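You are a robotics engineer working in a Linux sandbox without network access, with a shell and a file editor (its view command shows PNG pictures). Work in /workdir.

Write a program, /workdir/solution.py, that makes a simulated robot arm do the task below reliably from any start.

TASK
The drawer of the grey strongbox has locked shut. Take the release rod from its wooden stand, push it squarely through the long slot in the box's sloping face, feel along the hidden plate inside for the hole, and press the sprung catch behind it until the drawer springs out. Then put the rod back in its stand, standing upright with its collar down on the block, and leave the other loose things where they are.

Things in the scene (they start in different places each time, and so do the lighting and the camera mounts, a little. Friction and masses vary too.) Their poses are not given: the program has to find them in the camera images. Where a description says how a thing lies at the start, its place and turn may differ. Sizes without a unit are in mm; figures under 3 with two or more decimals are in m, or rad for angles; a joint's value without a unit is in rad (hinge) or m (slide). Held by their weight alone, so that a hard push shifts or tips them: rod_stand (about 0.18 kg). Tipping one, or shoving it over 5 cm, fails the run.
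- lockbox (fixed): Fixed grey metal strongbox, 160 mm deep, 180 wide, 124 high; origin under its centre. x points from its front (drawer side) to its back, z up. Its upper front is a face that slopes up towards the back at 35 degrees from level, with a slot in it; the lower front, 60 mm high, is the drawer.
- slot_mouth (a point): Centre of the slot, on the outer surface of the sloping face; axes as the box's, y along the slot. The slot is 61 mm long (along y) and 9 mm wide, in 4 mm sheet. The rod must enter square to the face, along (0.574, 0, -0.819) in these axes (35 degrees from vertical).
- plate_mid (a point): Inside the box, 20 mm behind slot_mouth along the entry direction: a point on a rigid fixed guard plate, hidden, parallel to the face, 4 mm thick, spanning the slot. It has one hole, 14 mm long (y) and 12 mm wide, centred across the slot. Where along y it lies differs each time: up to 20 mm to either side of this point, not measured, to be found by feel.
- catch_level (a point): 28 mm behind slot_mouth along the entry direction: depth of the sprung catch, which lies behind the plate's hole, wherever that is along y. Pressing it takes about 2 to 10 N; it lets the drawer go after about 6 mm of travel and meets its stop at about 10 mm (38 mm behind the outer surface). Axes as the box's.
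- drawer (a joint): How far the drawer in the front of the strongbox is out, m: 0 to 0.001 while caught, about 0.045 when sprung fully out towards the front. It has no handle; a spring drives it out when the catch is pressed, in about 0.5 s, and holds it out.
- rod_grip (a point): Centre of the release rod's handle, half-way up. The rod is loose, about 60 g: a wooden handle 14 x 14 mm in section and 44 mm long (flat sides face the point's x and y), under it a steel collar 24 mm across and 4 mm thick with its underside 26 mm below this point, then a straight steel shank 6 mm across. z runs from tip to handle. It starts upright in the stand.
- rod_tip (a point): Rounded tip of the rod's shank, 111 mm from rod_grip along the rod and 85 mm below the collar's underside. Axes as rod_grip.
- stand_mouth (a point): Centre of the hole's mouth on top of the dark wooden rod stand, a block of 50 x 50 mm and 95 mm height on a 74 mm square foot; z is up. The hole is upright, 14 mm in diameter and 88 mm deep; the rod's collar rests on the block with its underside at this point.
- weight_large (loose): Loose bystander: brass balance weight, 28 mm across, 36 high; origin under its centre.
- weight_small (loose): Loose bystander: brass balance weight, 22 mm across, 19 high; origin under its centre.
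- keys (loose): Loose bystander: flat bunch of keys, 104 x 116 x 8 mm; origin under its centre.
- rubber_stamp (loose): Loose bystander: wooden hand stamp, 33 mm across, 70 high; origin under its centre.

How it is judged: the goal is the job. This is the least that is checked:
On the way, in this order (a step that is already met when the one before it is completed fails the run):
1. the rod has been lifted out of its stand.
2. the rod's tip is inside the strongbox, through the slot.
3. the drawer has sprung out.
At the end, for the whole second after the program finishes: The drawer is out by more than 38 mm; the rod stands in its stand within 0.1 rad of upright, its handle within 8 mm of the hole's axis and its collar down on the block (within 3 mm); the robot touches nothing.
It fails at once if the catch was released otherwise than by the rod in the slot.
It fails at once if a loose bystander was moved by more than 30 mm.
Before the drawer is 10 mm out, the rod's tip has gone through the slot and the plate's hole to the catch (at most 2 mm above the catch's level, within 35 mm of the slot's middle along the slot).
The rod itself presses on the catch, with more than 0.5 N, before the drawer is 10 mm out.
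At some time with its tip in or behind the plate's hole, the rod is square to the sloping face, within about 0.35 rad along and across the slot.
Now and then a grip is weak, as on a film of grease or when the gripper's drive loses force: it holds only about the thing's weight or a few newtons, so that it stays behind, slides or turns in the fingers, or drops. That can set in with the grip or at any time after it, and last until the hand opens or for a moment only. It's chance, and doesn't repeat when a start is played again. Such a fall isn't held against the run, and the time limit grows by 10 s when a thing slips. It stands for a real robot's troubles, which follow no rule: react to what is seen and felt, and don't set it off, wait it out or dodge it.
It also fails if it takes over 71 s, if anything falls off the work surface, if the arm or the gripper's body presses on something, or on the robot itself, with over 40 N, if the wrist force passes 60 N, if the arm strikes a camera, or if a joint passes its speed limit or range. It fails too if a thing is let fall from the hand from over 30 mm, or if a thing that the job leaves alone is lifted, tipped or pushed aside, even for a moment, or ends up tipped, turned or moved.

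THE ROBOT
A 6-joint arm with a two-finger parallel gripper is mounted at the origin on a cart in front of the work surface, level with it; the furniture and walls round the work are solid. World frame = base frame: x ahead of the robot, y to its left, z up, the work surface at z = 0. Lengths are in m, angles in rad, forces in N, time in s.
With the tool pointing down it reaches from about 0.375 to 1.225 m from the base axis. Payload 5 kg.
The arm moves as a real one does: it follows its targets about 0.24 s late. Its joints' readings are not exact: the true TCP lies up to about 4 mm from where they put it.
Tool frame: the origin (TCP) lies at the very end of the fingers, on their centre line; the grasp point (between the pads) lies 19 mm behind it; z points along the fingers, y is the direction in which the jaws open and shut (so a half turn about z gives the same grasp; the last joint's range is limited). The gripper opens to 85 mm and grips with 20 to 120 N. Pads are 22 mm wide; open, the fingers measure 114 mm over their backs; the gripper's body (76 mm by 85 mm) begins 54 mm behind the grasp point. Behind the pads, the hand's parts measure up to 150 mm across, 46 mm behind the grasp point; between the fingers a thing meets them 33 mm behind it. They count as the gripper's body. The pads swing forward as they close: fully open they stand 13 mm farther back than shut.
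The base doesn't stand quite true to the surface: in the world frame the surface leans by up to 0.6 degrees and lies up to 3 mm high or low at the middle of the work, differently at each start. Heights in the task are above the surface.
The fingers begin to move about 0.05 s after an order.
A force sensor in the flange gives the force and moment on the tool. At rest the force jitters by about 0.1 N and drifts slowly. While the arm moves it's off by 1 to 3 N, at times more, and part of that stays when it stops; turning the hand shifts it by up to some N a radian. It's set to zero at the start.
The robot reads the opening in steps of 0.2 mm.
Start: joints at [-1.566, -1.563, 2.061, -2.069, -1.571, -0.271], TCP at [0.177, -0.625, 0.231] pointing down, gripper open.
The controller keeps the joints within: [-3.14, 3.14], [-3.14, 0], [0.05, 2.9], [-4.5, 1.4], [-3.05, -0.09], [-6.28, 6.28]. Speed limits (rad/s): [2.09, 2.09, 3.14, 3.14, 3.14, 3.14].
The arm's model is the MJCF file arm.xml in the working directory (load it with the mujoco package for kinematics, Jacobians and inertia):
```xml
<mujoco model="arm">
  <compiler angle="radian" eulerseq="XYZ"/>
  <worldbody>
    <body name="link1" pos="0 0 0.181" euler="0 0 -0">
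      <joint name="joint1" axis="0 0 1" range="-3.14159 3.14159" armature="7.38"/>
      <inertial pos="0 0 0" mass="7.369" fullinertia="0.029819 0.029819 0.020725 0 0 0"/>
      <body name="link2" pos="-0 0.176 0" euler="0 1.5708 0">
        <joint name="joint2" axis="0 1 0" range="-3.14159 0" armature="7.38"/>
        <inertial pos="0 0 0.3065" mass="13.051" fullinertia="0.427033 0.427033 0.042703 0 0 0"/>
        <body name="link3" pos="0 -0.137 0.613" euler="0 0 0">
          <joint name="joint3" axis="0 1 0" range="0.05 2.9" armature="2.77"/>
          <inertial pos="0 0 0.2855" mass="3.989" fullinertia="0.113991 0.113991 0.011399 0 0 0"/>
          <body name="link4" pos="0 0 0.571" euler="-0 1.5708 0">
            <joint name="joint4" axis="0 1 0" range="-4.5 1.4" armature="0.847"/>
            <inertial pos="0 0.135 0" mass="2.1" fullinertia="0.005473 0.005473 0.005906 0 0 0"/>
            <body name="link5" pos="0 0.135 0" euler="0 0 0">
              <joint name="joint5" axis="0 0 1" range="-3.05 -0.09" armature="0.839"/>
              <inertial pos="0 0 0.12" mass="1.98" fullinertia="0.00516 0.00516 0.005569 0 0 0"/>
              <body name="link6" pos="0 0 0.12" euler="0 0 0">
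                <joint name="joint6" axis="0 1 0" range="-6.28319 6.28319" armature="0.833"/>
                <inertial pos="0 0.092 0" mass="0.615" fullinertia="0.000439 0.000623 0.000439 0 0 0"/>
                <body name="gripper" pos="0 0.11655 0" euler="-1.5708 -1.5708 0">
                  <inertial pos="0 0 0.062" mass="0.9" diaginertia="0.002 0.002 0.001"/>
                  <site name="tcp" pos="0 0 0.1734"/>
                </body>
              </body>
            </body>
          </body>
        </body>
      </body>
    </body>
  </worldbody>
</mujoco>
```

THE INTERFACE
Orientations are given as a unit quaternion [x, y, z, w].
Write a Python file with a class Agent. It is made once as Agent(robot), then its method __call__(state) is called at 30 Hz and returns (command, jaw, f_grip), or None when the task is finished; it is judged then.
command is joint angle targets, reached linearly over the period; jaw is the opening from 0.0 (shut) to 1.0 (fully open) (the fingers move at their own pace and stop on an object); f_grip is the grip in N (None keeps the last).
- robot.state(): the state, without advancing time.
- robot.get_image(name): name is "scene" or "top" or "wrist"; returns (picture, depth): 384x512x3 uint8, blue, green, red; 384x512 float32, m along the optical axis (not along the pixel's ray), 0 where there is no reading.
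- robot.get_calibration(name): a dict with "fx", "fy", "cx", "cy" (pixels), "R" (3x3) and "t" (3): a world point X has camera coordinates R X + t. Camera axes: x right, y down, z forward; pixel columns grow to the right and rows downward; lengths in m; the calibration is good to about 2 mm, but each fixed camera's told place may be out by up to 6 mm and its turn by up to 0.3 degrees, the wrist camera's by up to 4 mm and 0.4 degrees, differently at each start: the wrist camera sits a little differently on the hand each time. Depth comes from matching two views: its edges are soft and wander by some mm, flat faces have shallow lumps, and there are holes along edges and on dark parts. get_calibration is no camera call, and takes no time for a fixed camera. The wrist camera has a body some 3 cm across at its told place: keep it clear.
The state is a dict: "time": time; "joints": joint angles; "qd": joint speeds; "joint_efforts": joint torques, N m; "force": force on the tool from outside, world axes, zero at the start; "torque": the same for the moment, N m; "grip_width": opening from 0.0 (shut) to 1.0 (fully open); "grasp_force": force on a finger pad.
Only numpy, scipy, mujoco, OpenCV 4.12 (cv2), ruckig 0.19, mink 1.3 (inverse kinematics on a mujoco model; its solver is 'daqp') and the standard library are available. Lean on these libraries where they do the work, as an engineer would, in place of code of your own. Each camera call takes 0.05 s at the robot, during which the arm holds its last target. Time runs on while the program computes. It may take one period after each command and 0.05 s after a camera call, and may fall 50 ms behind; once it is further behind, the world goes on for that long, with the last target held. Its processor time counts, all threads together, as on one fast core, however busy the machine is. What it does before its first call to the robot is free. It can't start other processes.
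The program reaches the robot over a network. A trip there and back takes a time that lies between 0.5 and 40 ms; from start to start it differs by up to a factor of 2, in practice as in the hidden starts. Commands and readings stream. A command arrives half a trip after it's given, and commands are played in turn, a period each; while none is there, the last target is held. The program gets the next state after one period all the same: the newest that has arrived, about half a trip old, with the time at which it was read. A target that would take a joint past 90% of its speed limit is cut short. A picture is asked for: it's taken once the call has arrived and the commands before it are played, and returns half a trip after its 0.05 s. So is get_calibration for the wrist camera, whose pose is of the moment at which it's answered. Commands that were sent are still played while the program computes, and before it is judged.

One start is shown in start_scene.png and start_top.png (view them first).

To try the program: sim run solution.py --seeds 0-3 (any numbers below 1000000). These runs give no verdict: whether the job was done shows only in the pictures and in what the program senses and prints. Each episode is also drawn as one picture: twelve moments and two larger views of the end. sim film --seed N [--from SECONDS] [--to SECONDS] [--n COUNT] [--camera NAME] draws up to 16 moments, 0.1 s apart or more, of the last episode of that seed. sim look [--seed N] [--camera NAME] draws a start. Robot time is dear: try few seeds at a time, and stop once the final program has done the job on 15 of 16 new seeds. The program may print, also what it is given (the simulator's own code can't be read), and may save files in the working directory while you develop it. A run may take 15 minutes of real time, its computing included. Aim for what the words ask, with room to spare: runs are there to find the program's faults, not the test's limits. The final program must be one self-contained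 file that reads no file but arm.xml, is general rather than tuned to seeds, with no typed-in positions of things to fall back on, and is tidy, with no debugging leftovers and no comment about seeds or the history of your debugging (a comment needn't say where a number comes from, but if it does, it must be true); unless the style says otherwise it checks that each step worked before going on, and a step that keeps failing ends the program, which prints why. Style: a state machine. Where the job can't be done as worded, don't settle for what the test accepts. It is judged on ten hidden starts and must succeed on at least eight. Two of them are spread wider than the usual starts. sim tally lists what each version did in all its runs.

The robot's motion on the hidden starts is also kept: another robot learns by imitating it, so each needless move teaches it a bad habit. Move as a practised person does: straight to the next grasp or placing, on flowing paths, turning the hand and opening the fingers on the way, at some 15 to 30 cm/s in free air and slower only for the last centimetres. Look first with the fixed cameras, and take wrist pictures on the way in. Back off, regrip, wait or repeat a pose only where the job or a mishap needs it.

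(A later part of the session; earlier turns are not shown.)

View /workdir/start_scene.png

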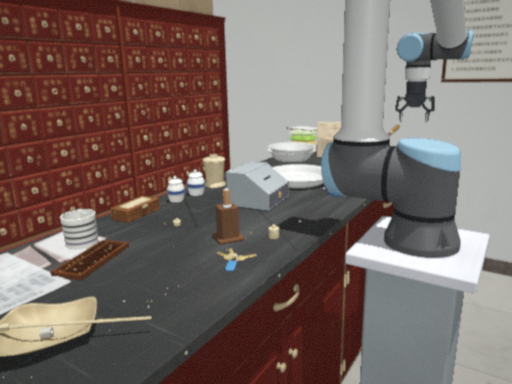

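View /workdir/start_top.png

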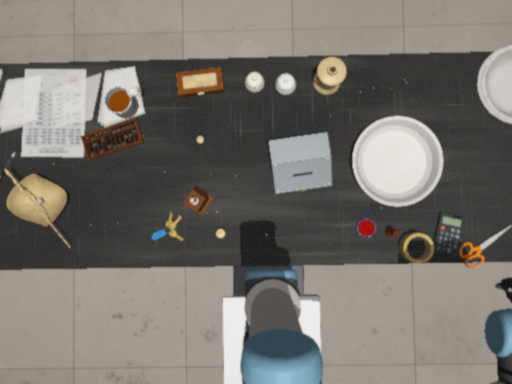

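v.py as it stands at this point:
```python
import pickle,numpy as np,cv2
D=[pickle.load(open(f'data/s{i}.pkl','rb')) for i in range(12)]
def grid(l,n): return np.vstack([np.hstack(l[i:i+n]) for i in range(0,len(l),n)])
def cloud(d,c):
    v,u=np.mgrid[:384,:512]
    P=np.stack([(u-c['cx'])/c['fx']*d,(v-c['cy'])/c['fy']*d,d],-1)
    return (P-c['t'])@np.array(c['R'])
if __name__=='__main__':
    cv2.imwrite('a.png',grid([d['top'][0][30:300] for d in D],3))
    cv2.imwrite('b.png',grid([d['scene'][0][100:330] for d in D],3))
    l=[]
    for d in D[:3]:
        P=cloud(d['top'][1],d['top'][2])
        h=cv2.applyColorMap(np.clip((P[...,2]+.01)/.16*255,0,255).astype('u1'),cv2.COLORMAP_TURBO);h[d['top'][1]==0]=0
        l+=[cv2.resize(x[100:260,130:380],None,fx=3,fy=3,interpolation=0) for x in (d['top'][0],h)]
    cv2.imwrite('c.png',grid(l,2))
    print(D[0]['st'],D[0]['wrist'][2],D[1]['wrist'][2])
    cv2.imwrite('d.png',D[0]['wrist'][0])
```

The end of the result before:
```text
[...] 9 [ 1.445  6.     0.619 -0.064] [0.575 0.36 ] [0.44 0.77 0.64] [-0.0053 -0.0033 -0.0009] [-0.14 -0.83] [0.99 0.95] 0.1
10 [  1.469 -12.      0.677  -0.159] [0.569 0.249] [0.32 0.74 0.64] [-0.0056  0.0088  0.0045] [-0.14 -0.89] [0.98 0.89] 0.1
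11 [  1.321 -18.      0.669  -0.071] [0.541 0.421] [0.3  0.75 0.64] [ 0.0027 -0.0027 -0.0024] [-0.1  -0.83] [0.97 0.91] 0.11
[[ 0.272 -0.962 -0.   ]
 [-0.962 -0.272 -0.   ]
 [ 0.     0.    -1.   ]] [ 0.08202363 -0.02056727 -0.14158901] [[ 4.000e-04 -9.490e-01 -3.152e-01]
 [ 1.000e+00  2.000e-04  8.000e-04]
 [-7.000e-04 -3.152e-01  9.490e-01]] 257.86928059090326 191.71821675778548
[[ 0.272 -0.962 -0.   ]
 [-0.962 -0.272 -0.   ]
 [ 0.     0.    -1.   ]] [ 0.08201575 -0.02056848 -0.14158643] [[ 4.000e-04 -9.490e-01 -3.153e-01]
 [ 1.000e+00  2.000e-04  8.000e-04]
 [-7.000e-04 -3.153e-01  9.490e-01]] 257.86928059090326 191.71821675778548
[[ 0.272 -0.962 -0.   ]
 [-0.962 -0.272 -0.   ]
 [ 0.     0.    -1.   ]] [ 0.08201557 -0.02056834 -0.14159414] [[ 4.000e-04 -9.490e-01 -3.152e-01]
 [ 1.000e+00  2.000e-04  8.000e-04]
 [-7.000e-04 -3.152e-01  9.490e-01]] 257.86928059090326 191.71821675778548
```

```bash
cd /workdir; cat > base.py <<'E'
import cv2
import mink
import mujoco
import numpy as np
from ruckig import InputParameter, Ruckig, Trajectory
from scipy.spatial.transform import Rotation

DT = 1 / 30
UP = np.array([0.0, 0.0, 1.0])
CELL = 0.004
SLOPE = np.radians(35)

def rot(vector):
    return Rotation.from_rotvec(vector).as_matrix()

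def hand_rotation(yaw, tilt=0.0):
    return rot(UP * yaw) @ rot([0, -tilt, 0]) @ np.diag([1.0, -1.0, -1.0])

class Kinematics:
    def __init__(self):
        model = mujoco.MjModel.from_xml_path("arm.xml")
        self.measured = mink.Configuration(model)
        self.wanted = mink.Configuration(model)
        self.task = mink.FrameTask("tcp", "site", position_cost=1.0, orientation_cost=0.3)
        self.limits = [mink.ConfigurationLimit(model)]

    def forward(self, joints):
        self.measured.update(joints)
        data = self.measured.data
        return data.site_xpos[0].copy(), data.site_xmat[0].reshape(3, 3).copy()

    def inverse(self, position, rotation, seed):
        self.wanted.update(seed)
        self.task.set_target(mink.SE3.from_rotation_and_translation(mink.SO3.from_matrix(rotation), position))
        for _ in range(2):
            step = mink.solve_ik(self.wanted, [self.task], 1.0, "daqp", damping=1e-7, limits=self.limits)
            self.wanted.integrate_inplace(step, 1.0)
        return self.wanted.q.copy()

class Stroke:
    def __init__(self, shift, turn, speed, bow):
        self.shift, self.turn, self.bow = shift, turn, np.asarray(bow, float)
        length = max(np.hypot(np.linalg.norm(shift), 2.3 * np.linalg.norm(bow)), 0.25 * np.linalg.norm(turn), 1e-5)
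        goal = InputParameter(1)
        goal.current_position, goal.target_position = [0.0], [1.0]
        goal.max_velocity, goal.max_acceleration, goal.max_jerk = [speed / length], [0.6 / length], [3.0 / length]
        self.profile = Trajectory(1)
        Ruckig(1).calculate(goal, self.profile)
        self.left = self.profile.duration
        self.progress = 0.0

    def advance(self):
        self.left = max(self.left - DT, 0.0)
        self.progress = self.profile.at_time(self.profile.duration - self.left)[0][0]

    def apply(self, position, rotation, s):
        return position + s * self.shift + 4 * s * (1 - s) * self.bow, rot(s * self.turn) @ rotation

class Path:
    def __init__(self, position, rotation):
        self.hold(position, rotation)

    def hold(self, position, rotation):
        self.origin = self.pose = self.goal = (position, rotation)
        self.strokes = []

    def add(self, position, rotation, speed, bow=(0, 0, 0)):
        turn = Rotation.from_matrix(rotation @ self.goal[1].T).as_rotvec()
        self.strokes.append(Stroke(position - self.goal[0], turn, speed, bow))
        self.goal = (position, rotation)

    @property
    def time_left(self):
        return max((stroke.left for stroke in self.strokes), default=0.0)

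    def advance(self):
        self.pose = self.origin
        for stroke in self.strokes:
            stroke.advance()
            self.pose = stroke.apply(*self.pose, stroke.progress)
        if self.time_left == 0:
            self.hold(*self.goal)
        return self.pose

def survey(img,d,c):
    v,u=np.mgrid[:384,:512]
    P=(np.stack([(u-c['cx'])/c['fx']*d,(v-c['cy'])/c['fy']*d,d],-1)-c['t'])@np.array(c['R']); ok=d>0
    pts=P[ok]; col=img[ok]
    t=pts[np.abs(pts[:,2])<0.03][::7]
    for tol in (0.015,0.008,0.006):
        A=np.c_[t[:,:2],np.ones(len(t))]; pl=np.linalg.lstsq(A,t[:,2],rcond=None)[0]
        t=t[np.abs(A@pl-t[:,2])<tol]
    h=pts[:,2]-pts[:,:2]@pl[:2]-pl[2]
    lo=np.percentile(t[:,:2],0.2,axis=0)-.04;hi=np.percentile(t[:,:2],99.8,axis=0)+.04
    ij=np.round((pts[:,:2]-lo)/CELL).astype(int); n=np.round((hi-lo)/CELL).astype(int)
    k=(ij>=0).all(1)&(ij<n).all(1)
    H=np.full(n,-1,np.float32); o=np.argsort(h[k]); H[ij[k][o,0],ij[k][o,1]]=np.clip(h[k][o],0,.2)
    C=np.zeros((*n,3),np.uint8);C[ij[k][o,0],ij[k][o,1]]=col[k][o]
    H=np.where(H<0,cv2.medianBlur(H,3),H).clip(0)
    g=np.mgrid[-33:34,-33:34]*CELL
    best=[]
    for yaw in np.radians(np.arange(-90,91,4)):
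        x=np.cos(yaw)*g[0]+np.sin(yaw)*g[1];y=-np.sin(yaw)*g[0]+np.cos(yaw)*g[1]
        T=(np.minimum(.06+(x+.08)*.7,.124)*((abs(x)<.08)&(abs(y)<.09))).astype('f4')
        r=cv2.matchTemplate(H,T,cv2.TM_SQDIFF);j=np.unravel_index(r.argmin(),r.shape)
        best.append((r.min(),yaw,*(lo+(np.array(j)+33)*CELL)))
    g=np.mgrid[-12:13,-12:13]*CELL
    T=(.095*(np.hypot(*g)<.028)).astype('f4')
    Cf=C.astype('f4');brown=(Cf[...,2]>1.25*Cf[...,1])&(Cf[...,2]>1.5*Cf[...,0])
    r=cv2.matchTemplate(H,T,cv2.TM_SQDIFF); b=cv2.blur(brown.astype('f4'),(11,11))[12:-12,12:-12]
    r[b<.25]=9
    j=np.unravel_index(r.argmin(),r.shape)
    b=min(best)
    return np.r_[b[2:],0],b[1],np.r_[lo+(np.array(j)+12)*CELL,0]
E
cat base.py > probe1.py; cat >> probe1.py <<'E'
import pickle
class Agent:
    def __init__(s,robot):
        s.k=Kinematics(); s.r=robot; s.st=robot.state(); s.q=s.st['joints']; s.path=Path(*s.k.forward(s.q)); s.g=s.run(); s.jaw=1; s.log=[];s.pics=[]
    def __call__(s,st):
        s.st=st
        try: next(s.g)
        except StopIteration:
            pickle.dump((s.log,s.pics),open('data/p_%s.pkl'%s.key,'wb'));return None
        s.q=s.k.inverse(*s.path.advance(),s.q); s.log.append((st,s.q))
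        return s.q,s.jaw,60
    def wait(s,left=0,extra=0):
        while s.path.time_left>left: yield
        for _ in range(int(extra*30)): yield
    def pic(s):
        a=s.r.state();im=s.r.get_image('wrist');b=s.r.state();c=s.r.get_calibration('wrist');e=s.r.state()
        print(a['time'],b['time'],e['time'])
        s.pics.append((*im,c,a,b,e))
    def run(s):
        c=s.r.get_calibration('top'); s.key='%.5f'%abs(c['t'][0])
        box,yaw,stand=survey(*s.r.get_image('top'),c); s.pics.append((box,yaw,stand))
        s.pic()
        s.path.add(stand+UP*.23,hand_rotation(yaw),.3,(.15,0,.04)); 
        yield from s.wait(2); s.jaw=.55
        yield from s.wait(.4); s.pic()
        yield from s.wait(0,.6); s.pic()
        s.path.add(stand+UP*.165,hand_rotation(yaw),.2)
        yield from s.wait(0,.6); s.pic()
        s.jaw=.165
        R=hand_rotation(yaw,SLOPE)
        slot=box+rot(UP*yaw)@[-.035,0,.092]
        s.path.add(slot-R[:,2]*.115,R,.3,(0,0,.06))
        yield from s.wait(0,.6); s.pic()
E
sim run probe1.py --seeds 0-3
cat > v2.py <<'E'
import pickle,numpy as np,cv2
rows=[]
for k in '04864 04141 05275 04306'.split():
    log,p=pickle.load(open(f'data/p_0.{k}.pkl','rb'))
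    rows.append(np.hstack([p[i][0] for i in (2,4,5)]))
cv2.imwrite('a.png',np.vstack(rows))
def dm(d):
    h=cv2.applyColorMap(np.clip((d-.1)/.3*255,0,255).astype('u1'),cv2.COLORMAP_TURBO);h[d==0]=0;return h
cv2.imwrite('b.png',np.vstack([np.hstack([dm(p[i][1]) for i in (2,4,5)]),np.hstack([cv2.resize(p[i][0][140:332,200:392],None,fx=4,fy=4,interpolation=0) for i in (4,5)])]))
E
python v2.py
```

View /workdir/a.png

View /workdir/b.png

```text
seed 0: ran (11.46 s, 0.1 s of it while the program computed)
  peaks (forces smoothed over 0.04 s; joint_speed as a share of its limit): {'wrist_N': 1.21, 'joint_speed': 0.33}
  printed:
    0.1667 0.2583 0.2917
    4.2917 4.375 4.4083
    5.4083 5.5 5.5333
    7.0333 7.1167 7.1583
    10.025 10.1083 10.1417
seed 1: ran (11.16 s, 0.1 s of it while the program computed)
  peaks (forces smoothed over 0.04 s; joint_speed as a share of its limit): {'wrist_N': 1.28, 'joint_speed': 0.58}
  printed:
    0.1583 0.2333 0.25
    4.3167 4.3917 4.4083
    5.4083 5.4833 5.5
    7.0 7.075 7.0917
    9.7583 9.825 9.85
seed 2: ran (11.22 s, 0.11 s of it while the program computed)
  peaks (forces smoothed over 0.04 s; joint_speed as a share of its limit): {'wrist_N': 1.24, 'joint_speed': 0.34}
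  printed:
    0.175 0.25 0.275
    4.2083 4.2917 4.3167
    5.3167 5.4 5.425
    6.925 7.0083 7.0333
    9.8 9.8833 9.9083
seed 3: ran (11.08 s, 0.1 s of it while the program computed)
  peaks (forces smoothed over 0.04 s; joint_speed as a share of its limit): {'wrist_N': 1.23, 'joint_speed': 0.53}
  printed:
    0.1583 0.2333 0.25
    4.1833 4.25 4.275
    5.275 5.3417 5.3667
    6.8667 6.9333 6.95
    9.6833 9.7583 9.775
seed 0 drawn, picture: /workdir/pics/film_16_0.png
seed 1 drawn, picture: /workdir/pics/film_16_1.png
seed 2 drawn, picture: /workdir/pics/film_16_2.png
seed 3 drawn, picture: /workdir/pics/film_16_3.png
4 run
```

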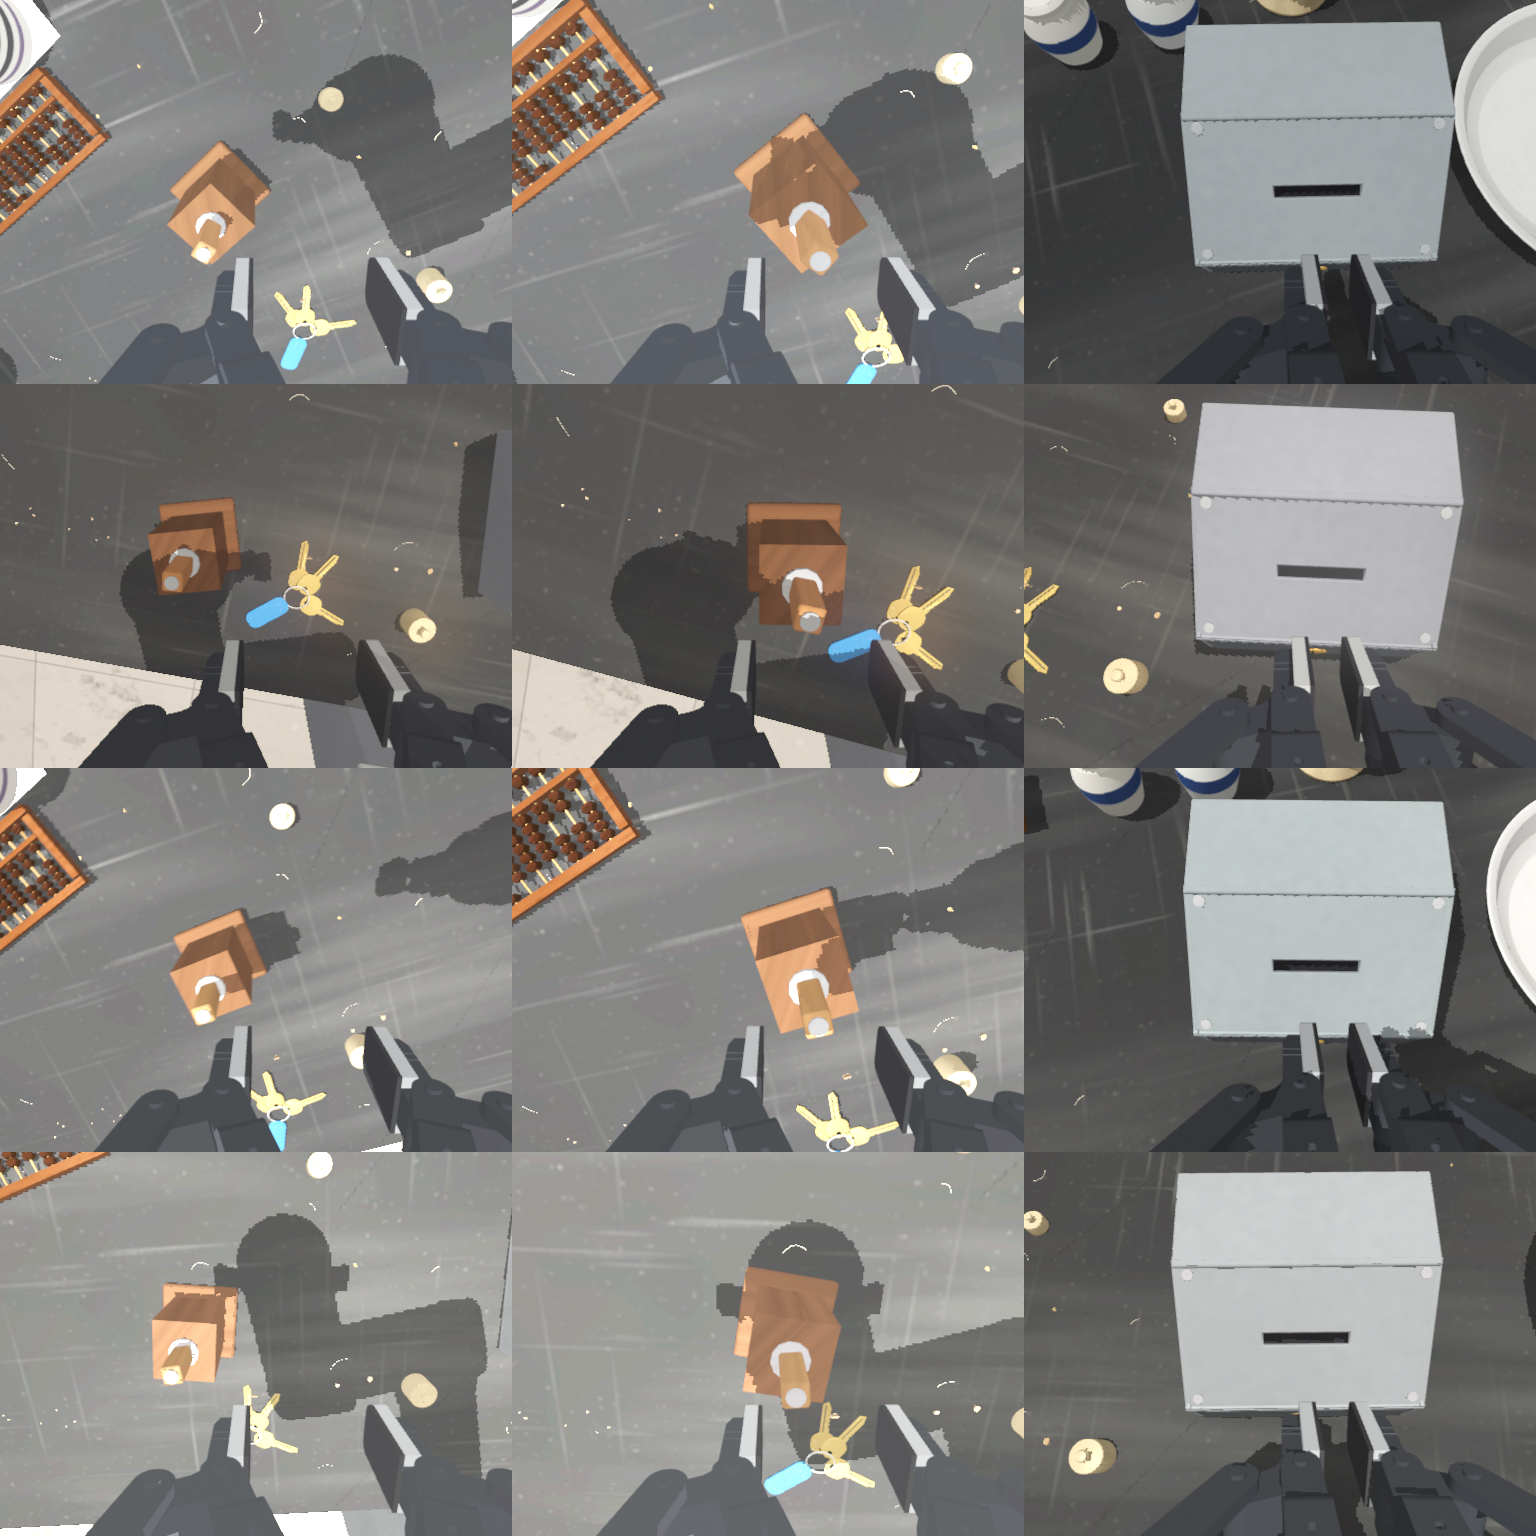

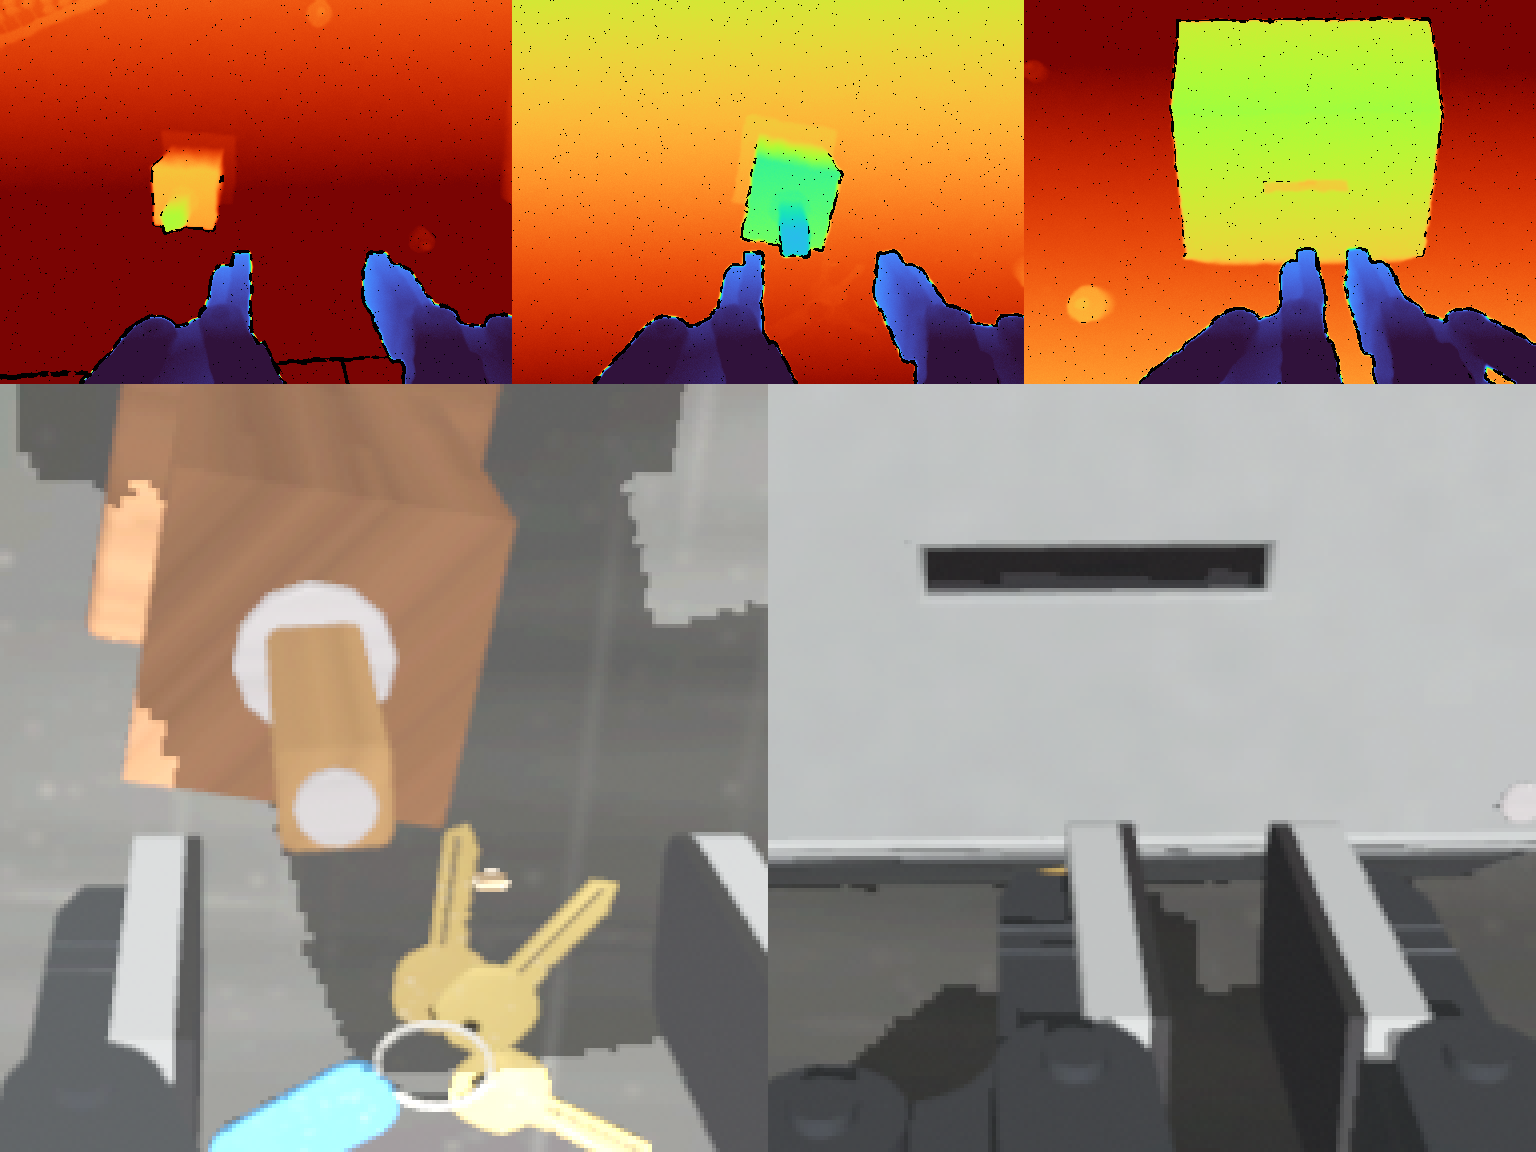

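```bash
cd /workdir; cat > v3.py <<'E'
import pickle,numpy as np,cv2
from base import *
from v import cloud
np.set_printoptions(precision=2,suppress=True,linewidth=170)
K=Kinematics()
for k in '04864 04141 05275 04306'.split():
    log,p=pickle.load(open(f'data/p_0.{k}.pkl','rb'))
    print(p[0])
    for i in (2,3,4):
        im,d,c,a,b,e=p[i]
        c0=p[1][2];p0,R0=K.forward(p[1][3]['joints']);Rc=R0.T@c0['R'].T;pc=R0.T@(-c0['R'].T@c0['t']-p0)
        for s in ((a,b,e) if i==2 else (b,)):
            pp,R=K.forward(s['joints']);cc=dict(c);cc['R']=(R@Rc).T;cc['t']=-cc['R']@(pp+R@pc)
            P=cloud(d,cc);m=(np.linalg.norm(P[...,:2]-p[0][2][:2],axis=2)<.04)&(d>.155)
            z=P[m&(abs(P[...,2]-.095)<.012)];zt=np.median(z[:,2]);z=z[abs(z[:,2]-zt)<.002]
            f=im.astype('f4');ch=(f[...,2]-f[...,0])/(f[...,2]+f[...,0]+1)
            cap=P[m&(ch<.08)&(P[...,2]>zt+.04)]
            print(i,s['time'],zt*1e3,z[:,2].std()*1e3,cap.mean(0)*1e3,cap.std(0)*1e3)
        T=(P-pp)@R
        m=(d>0)&(d<.16)&(abs(T[...,1])>.02)&(T[...,2]>-.03)&(T[...,2]<-.008);g=f.mean(2);m&=g>.8*np.percentile(g[m],90)
        print('   pads',[np.median(T[m&(T[...,1]*s>0)],0)*1e3 for s in (1,-1)],b['grip_width']*85)
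prev=None
for st,q in log[:22]+log[108:150]:
    a=K.forward(st['joints'])[0];b=K.forward(q)[0]
    if prev: print(st['time'],a*1e3,b*1e3,np.round(np.linalg.norm(a-prev[1])/(st['time']-prev[0]+1e-9),3),st['force'],st['torque'])
    prev=st['time'],a
for st,q in log[150::8]:print(st['time'],st['force'],st['torque'],st['grip_width'])
E
python v3.py
```

View /workdir/pics/film_16_1.png

```text
(array([ 0.64, -0.14,  0.  ]), np.float64(-0.3141592653589793), array([0.58, 0.34, 0.  ]))
2 4.2917 101.00152634753783 0.771031359663716 [582.08 323.99 162.68] [ 6.2   9.27 29.64]
2 4.375 98.28872688355527 0.7741360448165687 [581.52 332.28 180.04] [11.6  17.44 40.78]
2 4.4083 97.30827141175878 0.7774135281207173 [581.85 336.42 183.99] [13.4  18.81 42.26]
   pads [array([  9.82,  28.43, -20.71]), array([  9.54, -26.45, -20.87])] 46.76891100702576
3 5.5 99.9041410999317 0.7568918629752998 [577.68 331.98 190.22] [ 8.5  18.93 39.  ]
   pads [array([  9.75,  28.39, -21.15]), array([  9.51, -26.54, -20.59])] 46.76891100702576
4 7.1167 99.96979370362106 0.713778660724325 [577.44 331.16 155.88] [ 8.42 16.24  8.57]
   pads [array([  9.85,  28.29, -21.25]), array([  9.61, -26.53, -20.24])] 46.76891100702576
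(array([0.52, 0.06, 0.  ]), np.float64(0.3141592653589793), array([0.42, 0.41, 0.  ]))
2 4.3167 96.26096036273668 0.7795189215716842 [422.42 405.72 160.95] [ 7.95 10.71 34.76]
2 4.3917 93.92353060671316 0.7821206994704386 [418.84 408.14 182.74] [ 8.32 22.31 44.97]
2 4.4083 93.47071551653752 0.7802665908737787 [416.96 410.49 183.59] [ 8.61 22.82 44.85]
   pads [array([ 10.29,  24.55, -19.99]), array([ 10.14, -30.61, -20.58])] 46.76891100702576
3 5.4833 95.62851572189834 0.7669253987883848 [415.84 409.39 195.41] [10.56 21.07 40.3 ]
   pads [array([ 10.25,  24.61, -20.65]), array([ 10.15, -30.65, -20.59])] 46.76891100702576
4 7.075 95.65623639318993 0.7145388072921263 [418.21 409.13 153.1 ] [ 8.55 17.72 10.23]
   pads [array([ 10.19,  24.64, -20.71]), array([ 10.13, -30.57, -20.54])] 46.76891100702576
(array([ 0.64, -0.11,  0.  ]), np.float64(-0.24434609527920614), array([0.56, 0.32, 0.  ]))
2 4.2083 96.43122849420331 0.7515191661735587 [562.87 307.36 165.8 ] [ 7.59 10.67 37.2 ]
2 4.2917 93.71320932265552 0.7515776288451951 [564.87 313.81 187.66] [11.61 17.93 45.31]
2 4.3167 93.00003104824718 0.7439676986297074 [564.47 317.71 188.93] [12.44 18.33 45.53]
   pads [array([  8.72,  27.73, -20.88]), array([  8.75, -27.29, -20.34])] 46.76891100702576
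3 5.4 96.12945950044869 0.7612235001754536 [556.24 314.37 193.49] [ 8.52 20.11 41.02]
   pads [array([  8.64,  27.82, -20.36]), array([  8.91, -27.2 , -20.55])] 46.76891100702576
4 7.0083 96.00665699994184 0.705526552879727 [556.54 315.64 154.31] [ 8.12 18.7  10.7 ]
   pads [array([  8.65,  27.84, -20.84]), array([  8.74, -27.21, -20.68])] 46.76891100702576
(array([ 0.54, -0.05,  0.  ]), np.float64(0.03490658503988659), array([0.51, 0.34, 0.  ]))
2 4.1833 96.84678966313736 0.7741154595075463 [513.02 339.39 163.5 ] [ 7.   14.27 34.59]
2 4.25 94.71990531311694 0.7765664213019061 [510.92 342.79 178.53] [ 9.68 23.23 42.43]
2 4.275 93.92234822266259 0.7776779033640084 [510.63 345.37 181.75] [10.83 24.3  43.57]
   pads [array([ 12.36,  27.1 , -21.29]), array([ 12.3 , -27.51, -21.45])] 46.76891100702576
3 5.3417 96.37907025667037 0.7605751623964839 [509.33 345.53 187.07] [ 7.44 21.41 39.99]
   pads [array([ 12.2,  27.2, -21.7]), array([ 12.16, -27.59, -21.66])] 46.76891100702576
4 6.9333 96.03816867548821 0.6963327810243815 [510.1  347.11 152.  ] [ 6.82 18.28  9.89]
   pads [array([ 12.34,  27.03, -21.16]), array([ 12.23, -27.56, -21.75])] 46.76891100702576
0.2833 [ 177.   -625.45  231.33] [ 177.14 -625.32  231.36] 0.0 [-0.17 -0.21 -0.18] [-0.01 -0.    0.  ]
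0.3167 [ 177.01 -625.45  231.34] [ 177.44 -625.01  231.42] 0.0 [-0.33  0.15  0.04] [ 0.01  0.   -0.  ]
0.35 [ 177.   -625.46  231.35] [ 178.03 -624.4   231.52] 0.0 [-0.08  0.03  0.11] [ 0.   -0.    0.01]
0.3833 [ 177.02 -625.44  231.35] [ 179.   -623.39  231.68] 0.001 [-0.2   0.34  0.18] [ 0.    0.01 -0.  ]
0.4167 [ 177.06 -625.42  231.35] [ 180.45 -621.89  231.93] 0.001 [-0.33  0.26 -0.11] [-0.    0.01 -0.  ]
0.45 [ 177.13 -625.34  231.36] [ 182.44 -619.8   232.26] 0.003 [-0.45 -0.05 -0.26] [-0.01  0.02 -0.  ]
0.4833 [ 177.26 -625.2   231.38] [ 185.   -617.13  232.7 ] 0.006 [-0.1  -0.64  0.11] [-0.02  0.03  0.01]
0.5167 [ 177.53 -624.9   231.42] [ 188.12 -613.85  233.22] 0.012 [-0.87 -1.24 -0.49] [-0.04  0.04 -0.01]
0.55 [ 177.99 -624.43  231.5 ] [ 191.78 -609.98  233.84] 0.02 [ 0.28 -0.73  0.1 ] [-0.05  0.05 -0.  ]
0.5833 [ 178.69 -623.7   231.6 ] [ 195.99 -605.52  234.54] 0.031 [-1.18 -0.87 -0.27] [-0.06  0.05 -0.01]
0.6167 [ 179.71 -622.65  231.78] [ 200.73 -600.46  235.33] 0.044 [-1.06 -1.58 -0.43] [-0.07  0.08  0.  ]
0.65 [ 181.08 -621.23  232.  ] [ 205.98 -594.81  236.21] 0.06 [-0.98 -1.14 -0.8 ] [-0.08  0.08 -0.  ]
0.6833 [ 182.83 -619.41  232.29] [ 211.74 -588.56  237.16] 0.076 [-0.72 -1.42 -0.76] [-0.1   0.08 -0.  ]
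0.7167 [ 185.03 -617.14  232.67] [ 217.99 -581.72  238.18] 0.095 [-1.06 -1.08 -1.61] [-0.09  0.09  0.  ]
0.75 [ 187.69 -614.4   233.12] [ 224.7  -574.3   239.28] 0.116 [-1.07 -0.85 -1.01] [-0.09  0.11 -0.01]
0.7833 [ 190.83 -611.14  233.64] [ 231.78 -566.38  240.43] 0.137 [-1.54 -0.89 -1.59] [-0.1  0.1 -0. ]
0.8167 [ 194.45 -607.37  234.26] [ 239.13 -558.07  241.61] 0.158 [-0.65 -0.83 -1.47] [-0.1  0.1 -0. ]
0.85 [ 198.57 -603.07  234.97] [ 246.65 -549.45  242.81] 0.18 [-1.31 -0.11 -1.66] [-0.1   0.11 -0.  ]
0.8833 [ 203.18 -598.15  235.66] [ 254.24 -540.64  244.02] 0.204 [-0.96 -0.59 -0.97] [-0.11  0.09 -0.  ]
0.9167 [ 208.28 -592.79  236.54] [ 261.82 -531.74  245.2 ] 0.223 [-1.17 -0.12 -1.49] [-0.1   0.08 -0.01]
0.95 [ 213.83 -586.92  237.51] [ 269.31 -522.81  246.37] 0.244 [-0.69 -1.   -1.04] [-0.09  0.07 -0.01]
3.85 [539.38 177.68 252.69] [530.38 253.73 243.44] 0.287 [-1.91 -0.89 -0.84] [ 0.01 -0.   -0.  ]
3.8833 [538.77 186.62 251.7 ] [528.9  262.6  242.22] 0.271 [-1.24  0.06 -0.07] [-0.   -0.01 -0.01]
3.9167 [538.04 195.55 250.67] [527.35 271.31 240.99] 0.27 [-0.46  0.44 -0.09] [ 0.01 -0.01  0.01]
3.95 [537.22 204.49 249.63] [525.75 279.77 239.78] 0.271 [-1.    0.31 -0.41] [ 0.01 -0.   -0.  ]
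3.9833 [536.3  213.42 248.54] [524.13 287.87 238.59] 0.272 [-1.24 -1.77 -0.08] [-0.01 -0.   -0.02]
4.0167 [535.26 222.35 247.44] [522.52 295.52 237.45] 0.271 [-0.17 -1.04 -0.65] [ 0.01 -0.01 -0.  ]
4.05 [534.15 231.23 246.32] [520.97 302.62 236.37] 0.271 [-1.88 -0.64  0.05] [ 0.01 -0.    0.  ]
4.0833 [532.92 240.07 245.18] [519.48 309.13 235.36] 0.27 [-1.94  0.11 -0.24] [ 0.02 -0.   -0.01]
4.1167 [531.61 248.78 244.01] [518.09 315.05 234.44] 0.266 [-0.72 -0.7  -0.71] [ 0.03 -0.    0.01]
4.15 [530.23 257.32 242.85] [516.79 320.37 233.6 ] 0.262 [-0.81 -0.61 -1.43] [ 0.04  0.   -0.01]
4.1833 [528.8  265.65 241.7 ] [515.61 325.09 232.84] 0.256 [-0.77  0.07 -2.32] [ 0.06  0.   -0.01]
4.3083 [523.32 293.22 237.7 ] [514.56 329.22 232.18] 0.227 [-1.48  0.25 -0.98] [ 0.19  0.05 -0.  ]
4.3417 [522.07 298.72 236.86] [513.64 332.76 231.6 ] 0.171 [-1.95 -0.26 -1.05] [ 0.15  0.04 -0.01]
4.375 [520.98 303.44 236.23] [512.86 335.7  231.12] 0.147 [-1.59 -0.52 -0.22] [ 0.07  0.03 -0.  ]
4.4083 [519.96 307.76 235.55] [512.24 338.04 230.73] 0.135 [-1.27  0.13 -1.  ] [ 0.04  0.02 -0.01]
4.4417 [518.99 311.85 234.9 ] [511.76 339.79 230.44] 0.127 [-1.71 -0.28 -0.1 ] [ 0.03  0.01 -0.01]
4.475 [518.05 315.75 234.29] [511.43 341.01 230.24] 0.122 [-1.5   0.44  0.02] [ 0.04  0.01 -0.01]
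4.5083 [517.13 319.48 233.7 ] [511.22 341.78 230.11] 0.117 [-1.75  0.2  -0.94] [ 0.04  0.02 -0.  ]
4.5417 [516.26 322.95 233.15] [511.1  342.21 230.04] 0.108 [-2.23  0.33 -0.87] [ 0.05  0.03 -0.01]
4.575 [515.43 326.15 232.65] [511.05 342.4  230.01] 0.101 [-1.93  0.44 -0.48] [ 0.07  0.03 -0.01]
4.6083 [514.69 329.02 232.18] [511.04 342.45 230.  ] 0.09 [-1.33  0.49 -0.49] [ 0.07  0.03 -0.01]
4.6417 [514.01 331.53 231.77] [511.04 342.45 230.  ] 0.079 [-2.66  0.69 -0.97] [0.06 0.04 0.  ]
4.675 [513.43 333.68 231.41] [511.04 342.45 230.  ] 0.068 [-2.2  -0.13 -0.8 ] [ 0.07  0.03 -0.  ]
4.7083 [512.94 335.48 231.12] [511.04 342.45 230.  ] 0.057 [-1.53  0.46 -0.86] [ 0.07  0.03 -0.01]
4.7417 [512.54 336.96 230.88] [511.04 342.45 230.  ] 0.046 [-1.65  0.18 -0.88] [ 0.06  0.03 -0.  ]
4.775 [512.21 338.17 230.69] [511.04 342.45 230.  ] 0.038 [-2.16 -0.13 -1.36] [ 0.05  0.03 -0.01]
4.8083 [511.95 339.1  230.54] [511.04 342.45 230.  ] 0.029 [-1.46  0.4  -0.48] [0.04 0.02 0.  ]
4.8417 [511.75 339.86 230.41] [511.04 342.45 230.  ] 0.024 [-1.66  0.43 -0.53] [ 0.05  0.01 -0.01]
4.875 [511.58 340.44 230.32] [511.04 342.45 230.  ] 0.018 [-1.54  0.31 -0.87] [0.03 0.02 0.  ]
4.9083 [511.45 340.91 230.25] [511.04 342.45 230.  ] 0.015 [-2.17  0.11 -1.03] [ 0.02  0.01 -0.  ]
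4.9417 [511.35 341.26 230.18] [511.04 342.45 230.  ] 0.011 [-1.85 -0.6  -1.16] [ 0.01  0.03 -0.01]
4.975 [511.28 341.53 230.13] [511.04 342.45 230.  ] 0.008 [-2.15 -0.28 -1.08] [ 0.01  0.02 -0.01]
5.0083 [511.23 341.75 230.11] [511.04 342.45 230.  ] 0.007 [-1.9  -0.69 -1.14] [ 0.    0.02 -0.01]
5.0417 [511.18 341.91 230.09] [511.04 342.45 230.  ] 0.005 [-1.49 -0.54 -1.23] [ 0.    0.02 -0.02]
5.075 [511.14 342.04 230.06] [511.04 342.45 230.  ] 0.004 [-0.85 -1.   -1.14] [ 0.01  0.01 -0.  ]
5.1083 [511.12 342.13 230.05] [511.04 342.45 230.  ] 0.003 [-1.43 -1.11 -0.77] [ 0.    0.   -0.01]
5.1417 [511.1  342.21 230.05] [511.04 342.45 230.  ] 0.003 [-1.25 -0.7  -0.84] [-0.    0.01 -0.01]
5.175 [511.08 342.27 230.03] [511.04 342.45 230.  ] 0.002 [-1.44 -0.78 -1.28] [ 0.01  0.02 -0.01]
5.2083 [511.08 342.31 230.03] [511.04 342.45 230.  ] 0.001 [-1.52 -0.61 -1.43] [ 0.    0.01 -0.  ]
5.2417 [511.06 342.34 230.01] [511.04 342.45 230.  ] 0.001 [-1.12 -0.25 -1.19] [0.   0.01 0.01]
5.275 [511.06 342.38 230.01] [511.04 342.45 229.98] 0.001 [-1.19 -0.17 -1.2 ] [ 0.01  0.01 -0.01]
5.4 [511.04 342.42 230.01] [511.04 342.45 229.85] 0.0 [-1.26 -0.46 -1.08] [ 0.01  0.01 -0.  ]
5.4333 [-1.35 -0.42 -1.11] [-0.01  0.02  0.  ] 0.5502224824355971
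5.7 [-1.39  0.13  0.17] [ 0.    0.01 -0.01] 0.5502224824355971
5.9667 [-1.59  0.73  0.45] [ 0.01  0.   -0.  ] 0.5502224824355971
6.2333 [-2.58 -0.53 -0.05] [-0.    0.   -0.01] 0.5502224824355971
6.5 [-1.72  0.26 -0.25] [0.01 0.01 0.  ] 0.5502224824355971
6.7667 [-1.51  0.31  0.26] [ 0.    0.01 -0.  ] 0.5502224824355971
7.1167 [-1.81  0.26  0.03] [ 0.01  0.01 -0.01] 0.3933957845433255
7.3833 [-1.72  0.77 -1.39] [ 0.1  0.  -0. ] 0.16480093676814989
7.65 [-1.09  0.47 -0.61] [0.1 0.1 0. ] 0.16480093676814989
7.9167 [-2.02  0.31  0.17] [0.01 0.32 0.01] 0.16480093676814989
8.1833 [-1.77 -0.73 -0.6 ] [-0.02  0.55  0.  ] 0.16480093676814989
8.45 [-1.64 -0.15 -0.54] [-0.04  0.77  0.  ] 0.16480093676814989
8.7167 [-2.   -0.46 -1.85] [-0.11  1.01 -0.03] 0.16480093676814989
8.9833 [-0.37 -1.71 -1.48] [-0.15  1.19 -0.06] 0.16480093676814989
9.25 [-1.95 -0.22 -0.69] [-0.07  1.21 -0.01] 0.16480093676814989
9.5167 [-1.57  0.11 -1.04] [-0.04  1.2  -0.  ] 0.16480093676814989
```

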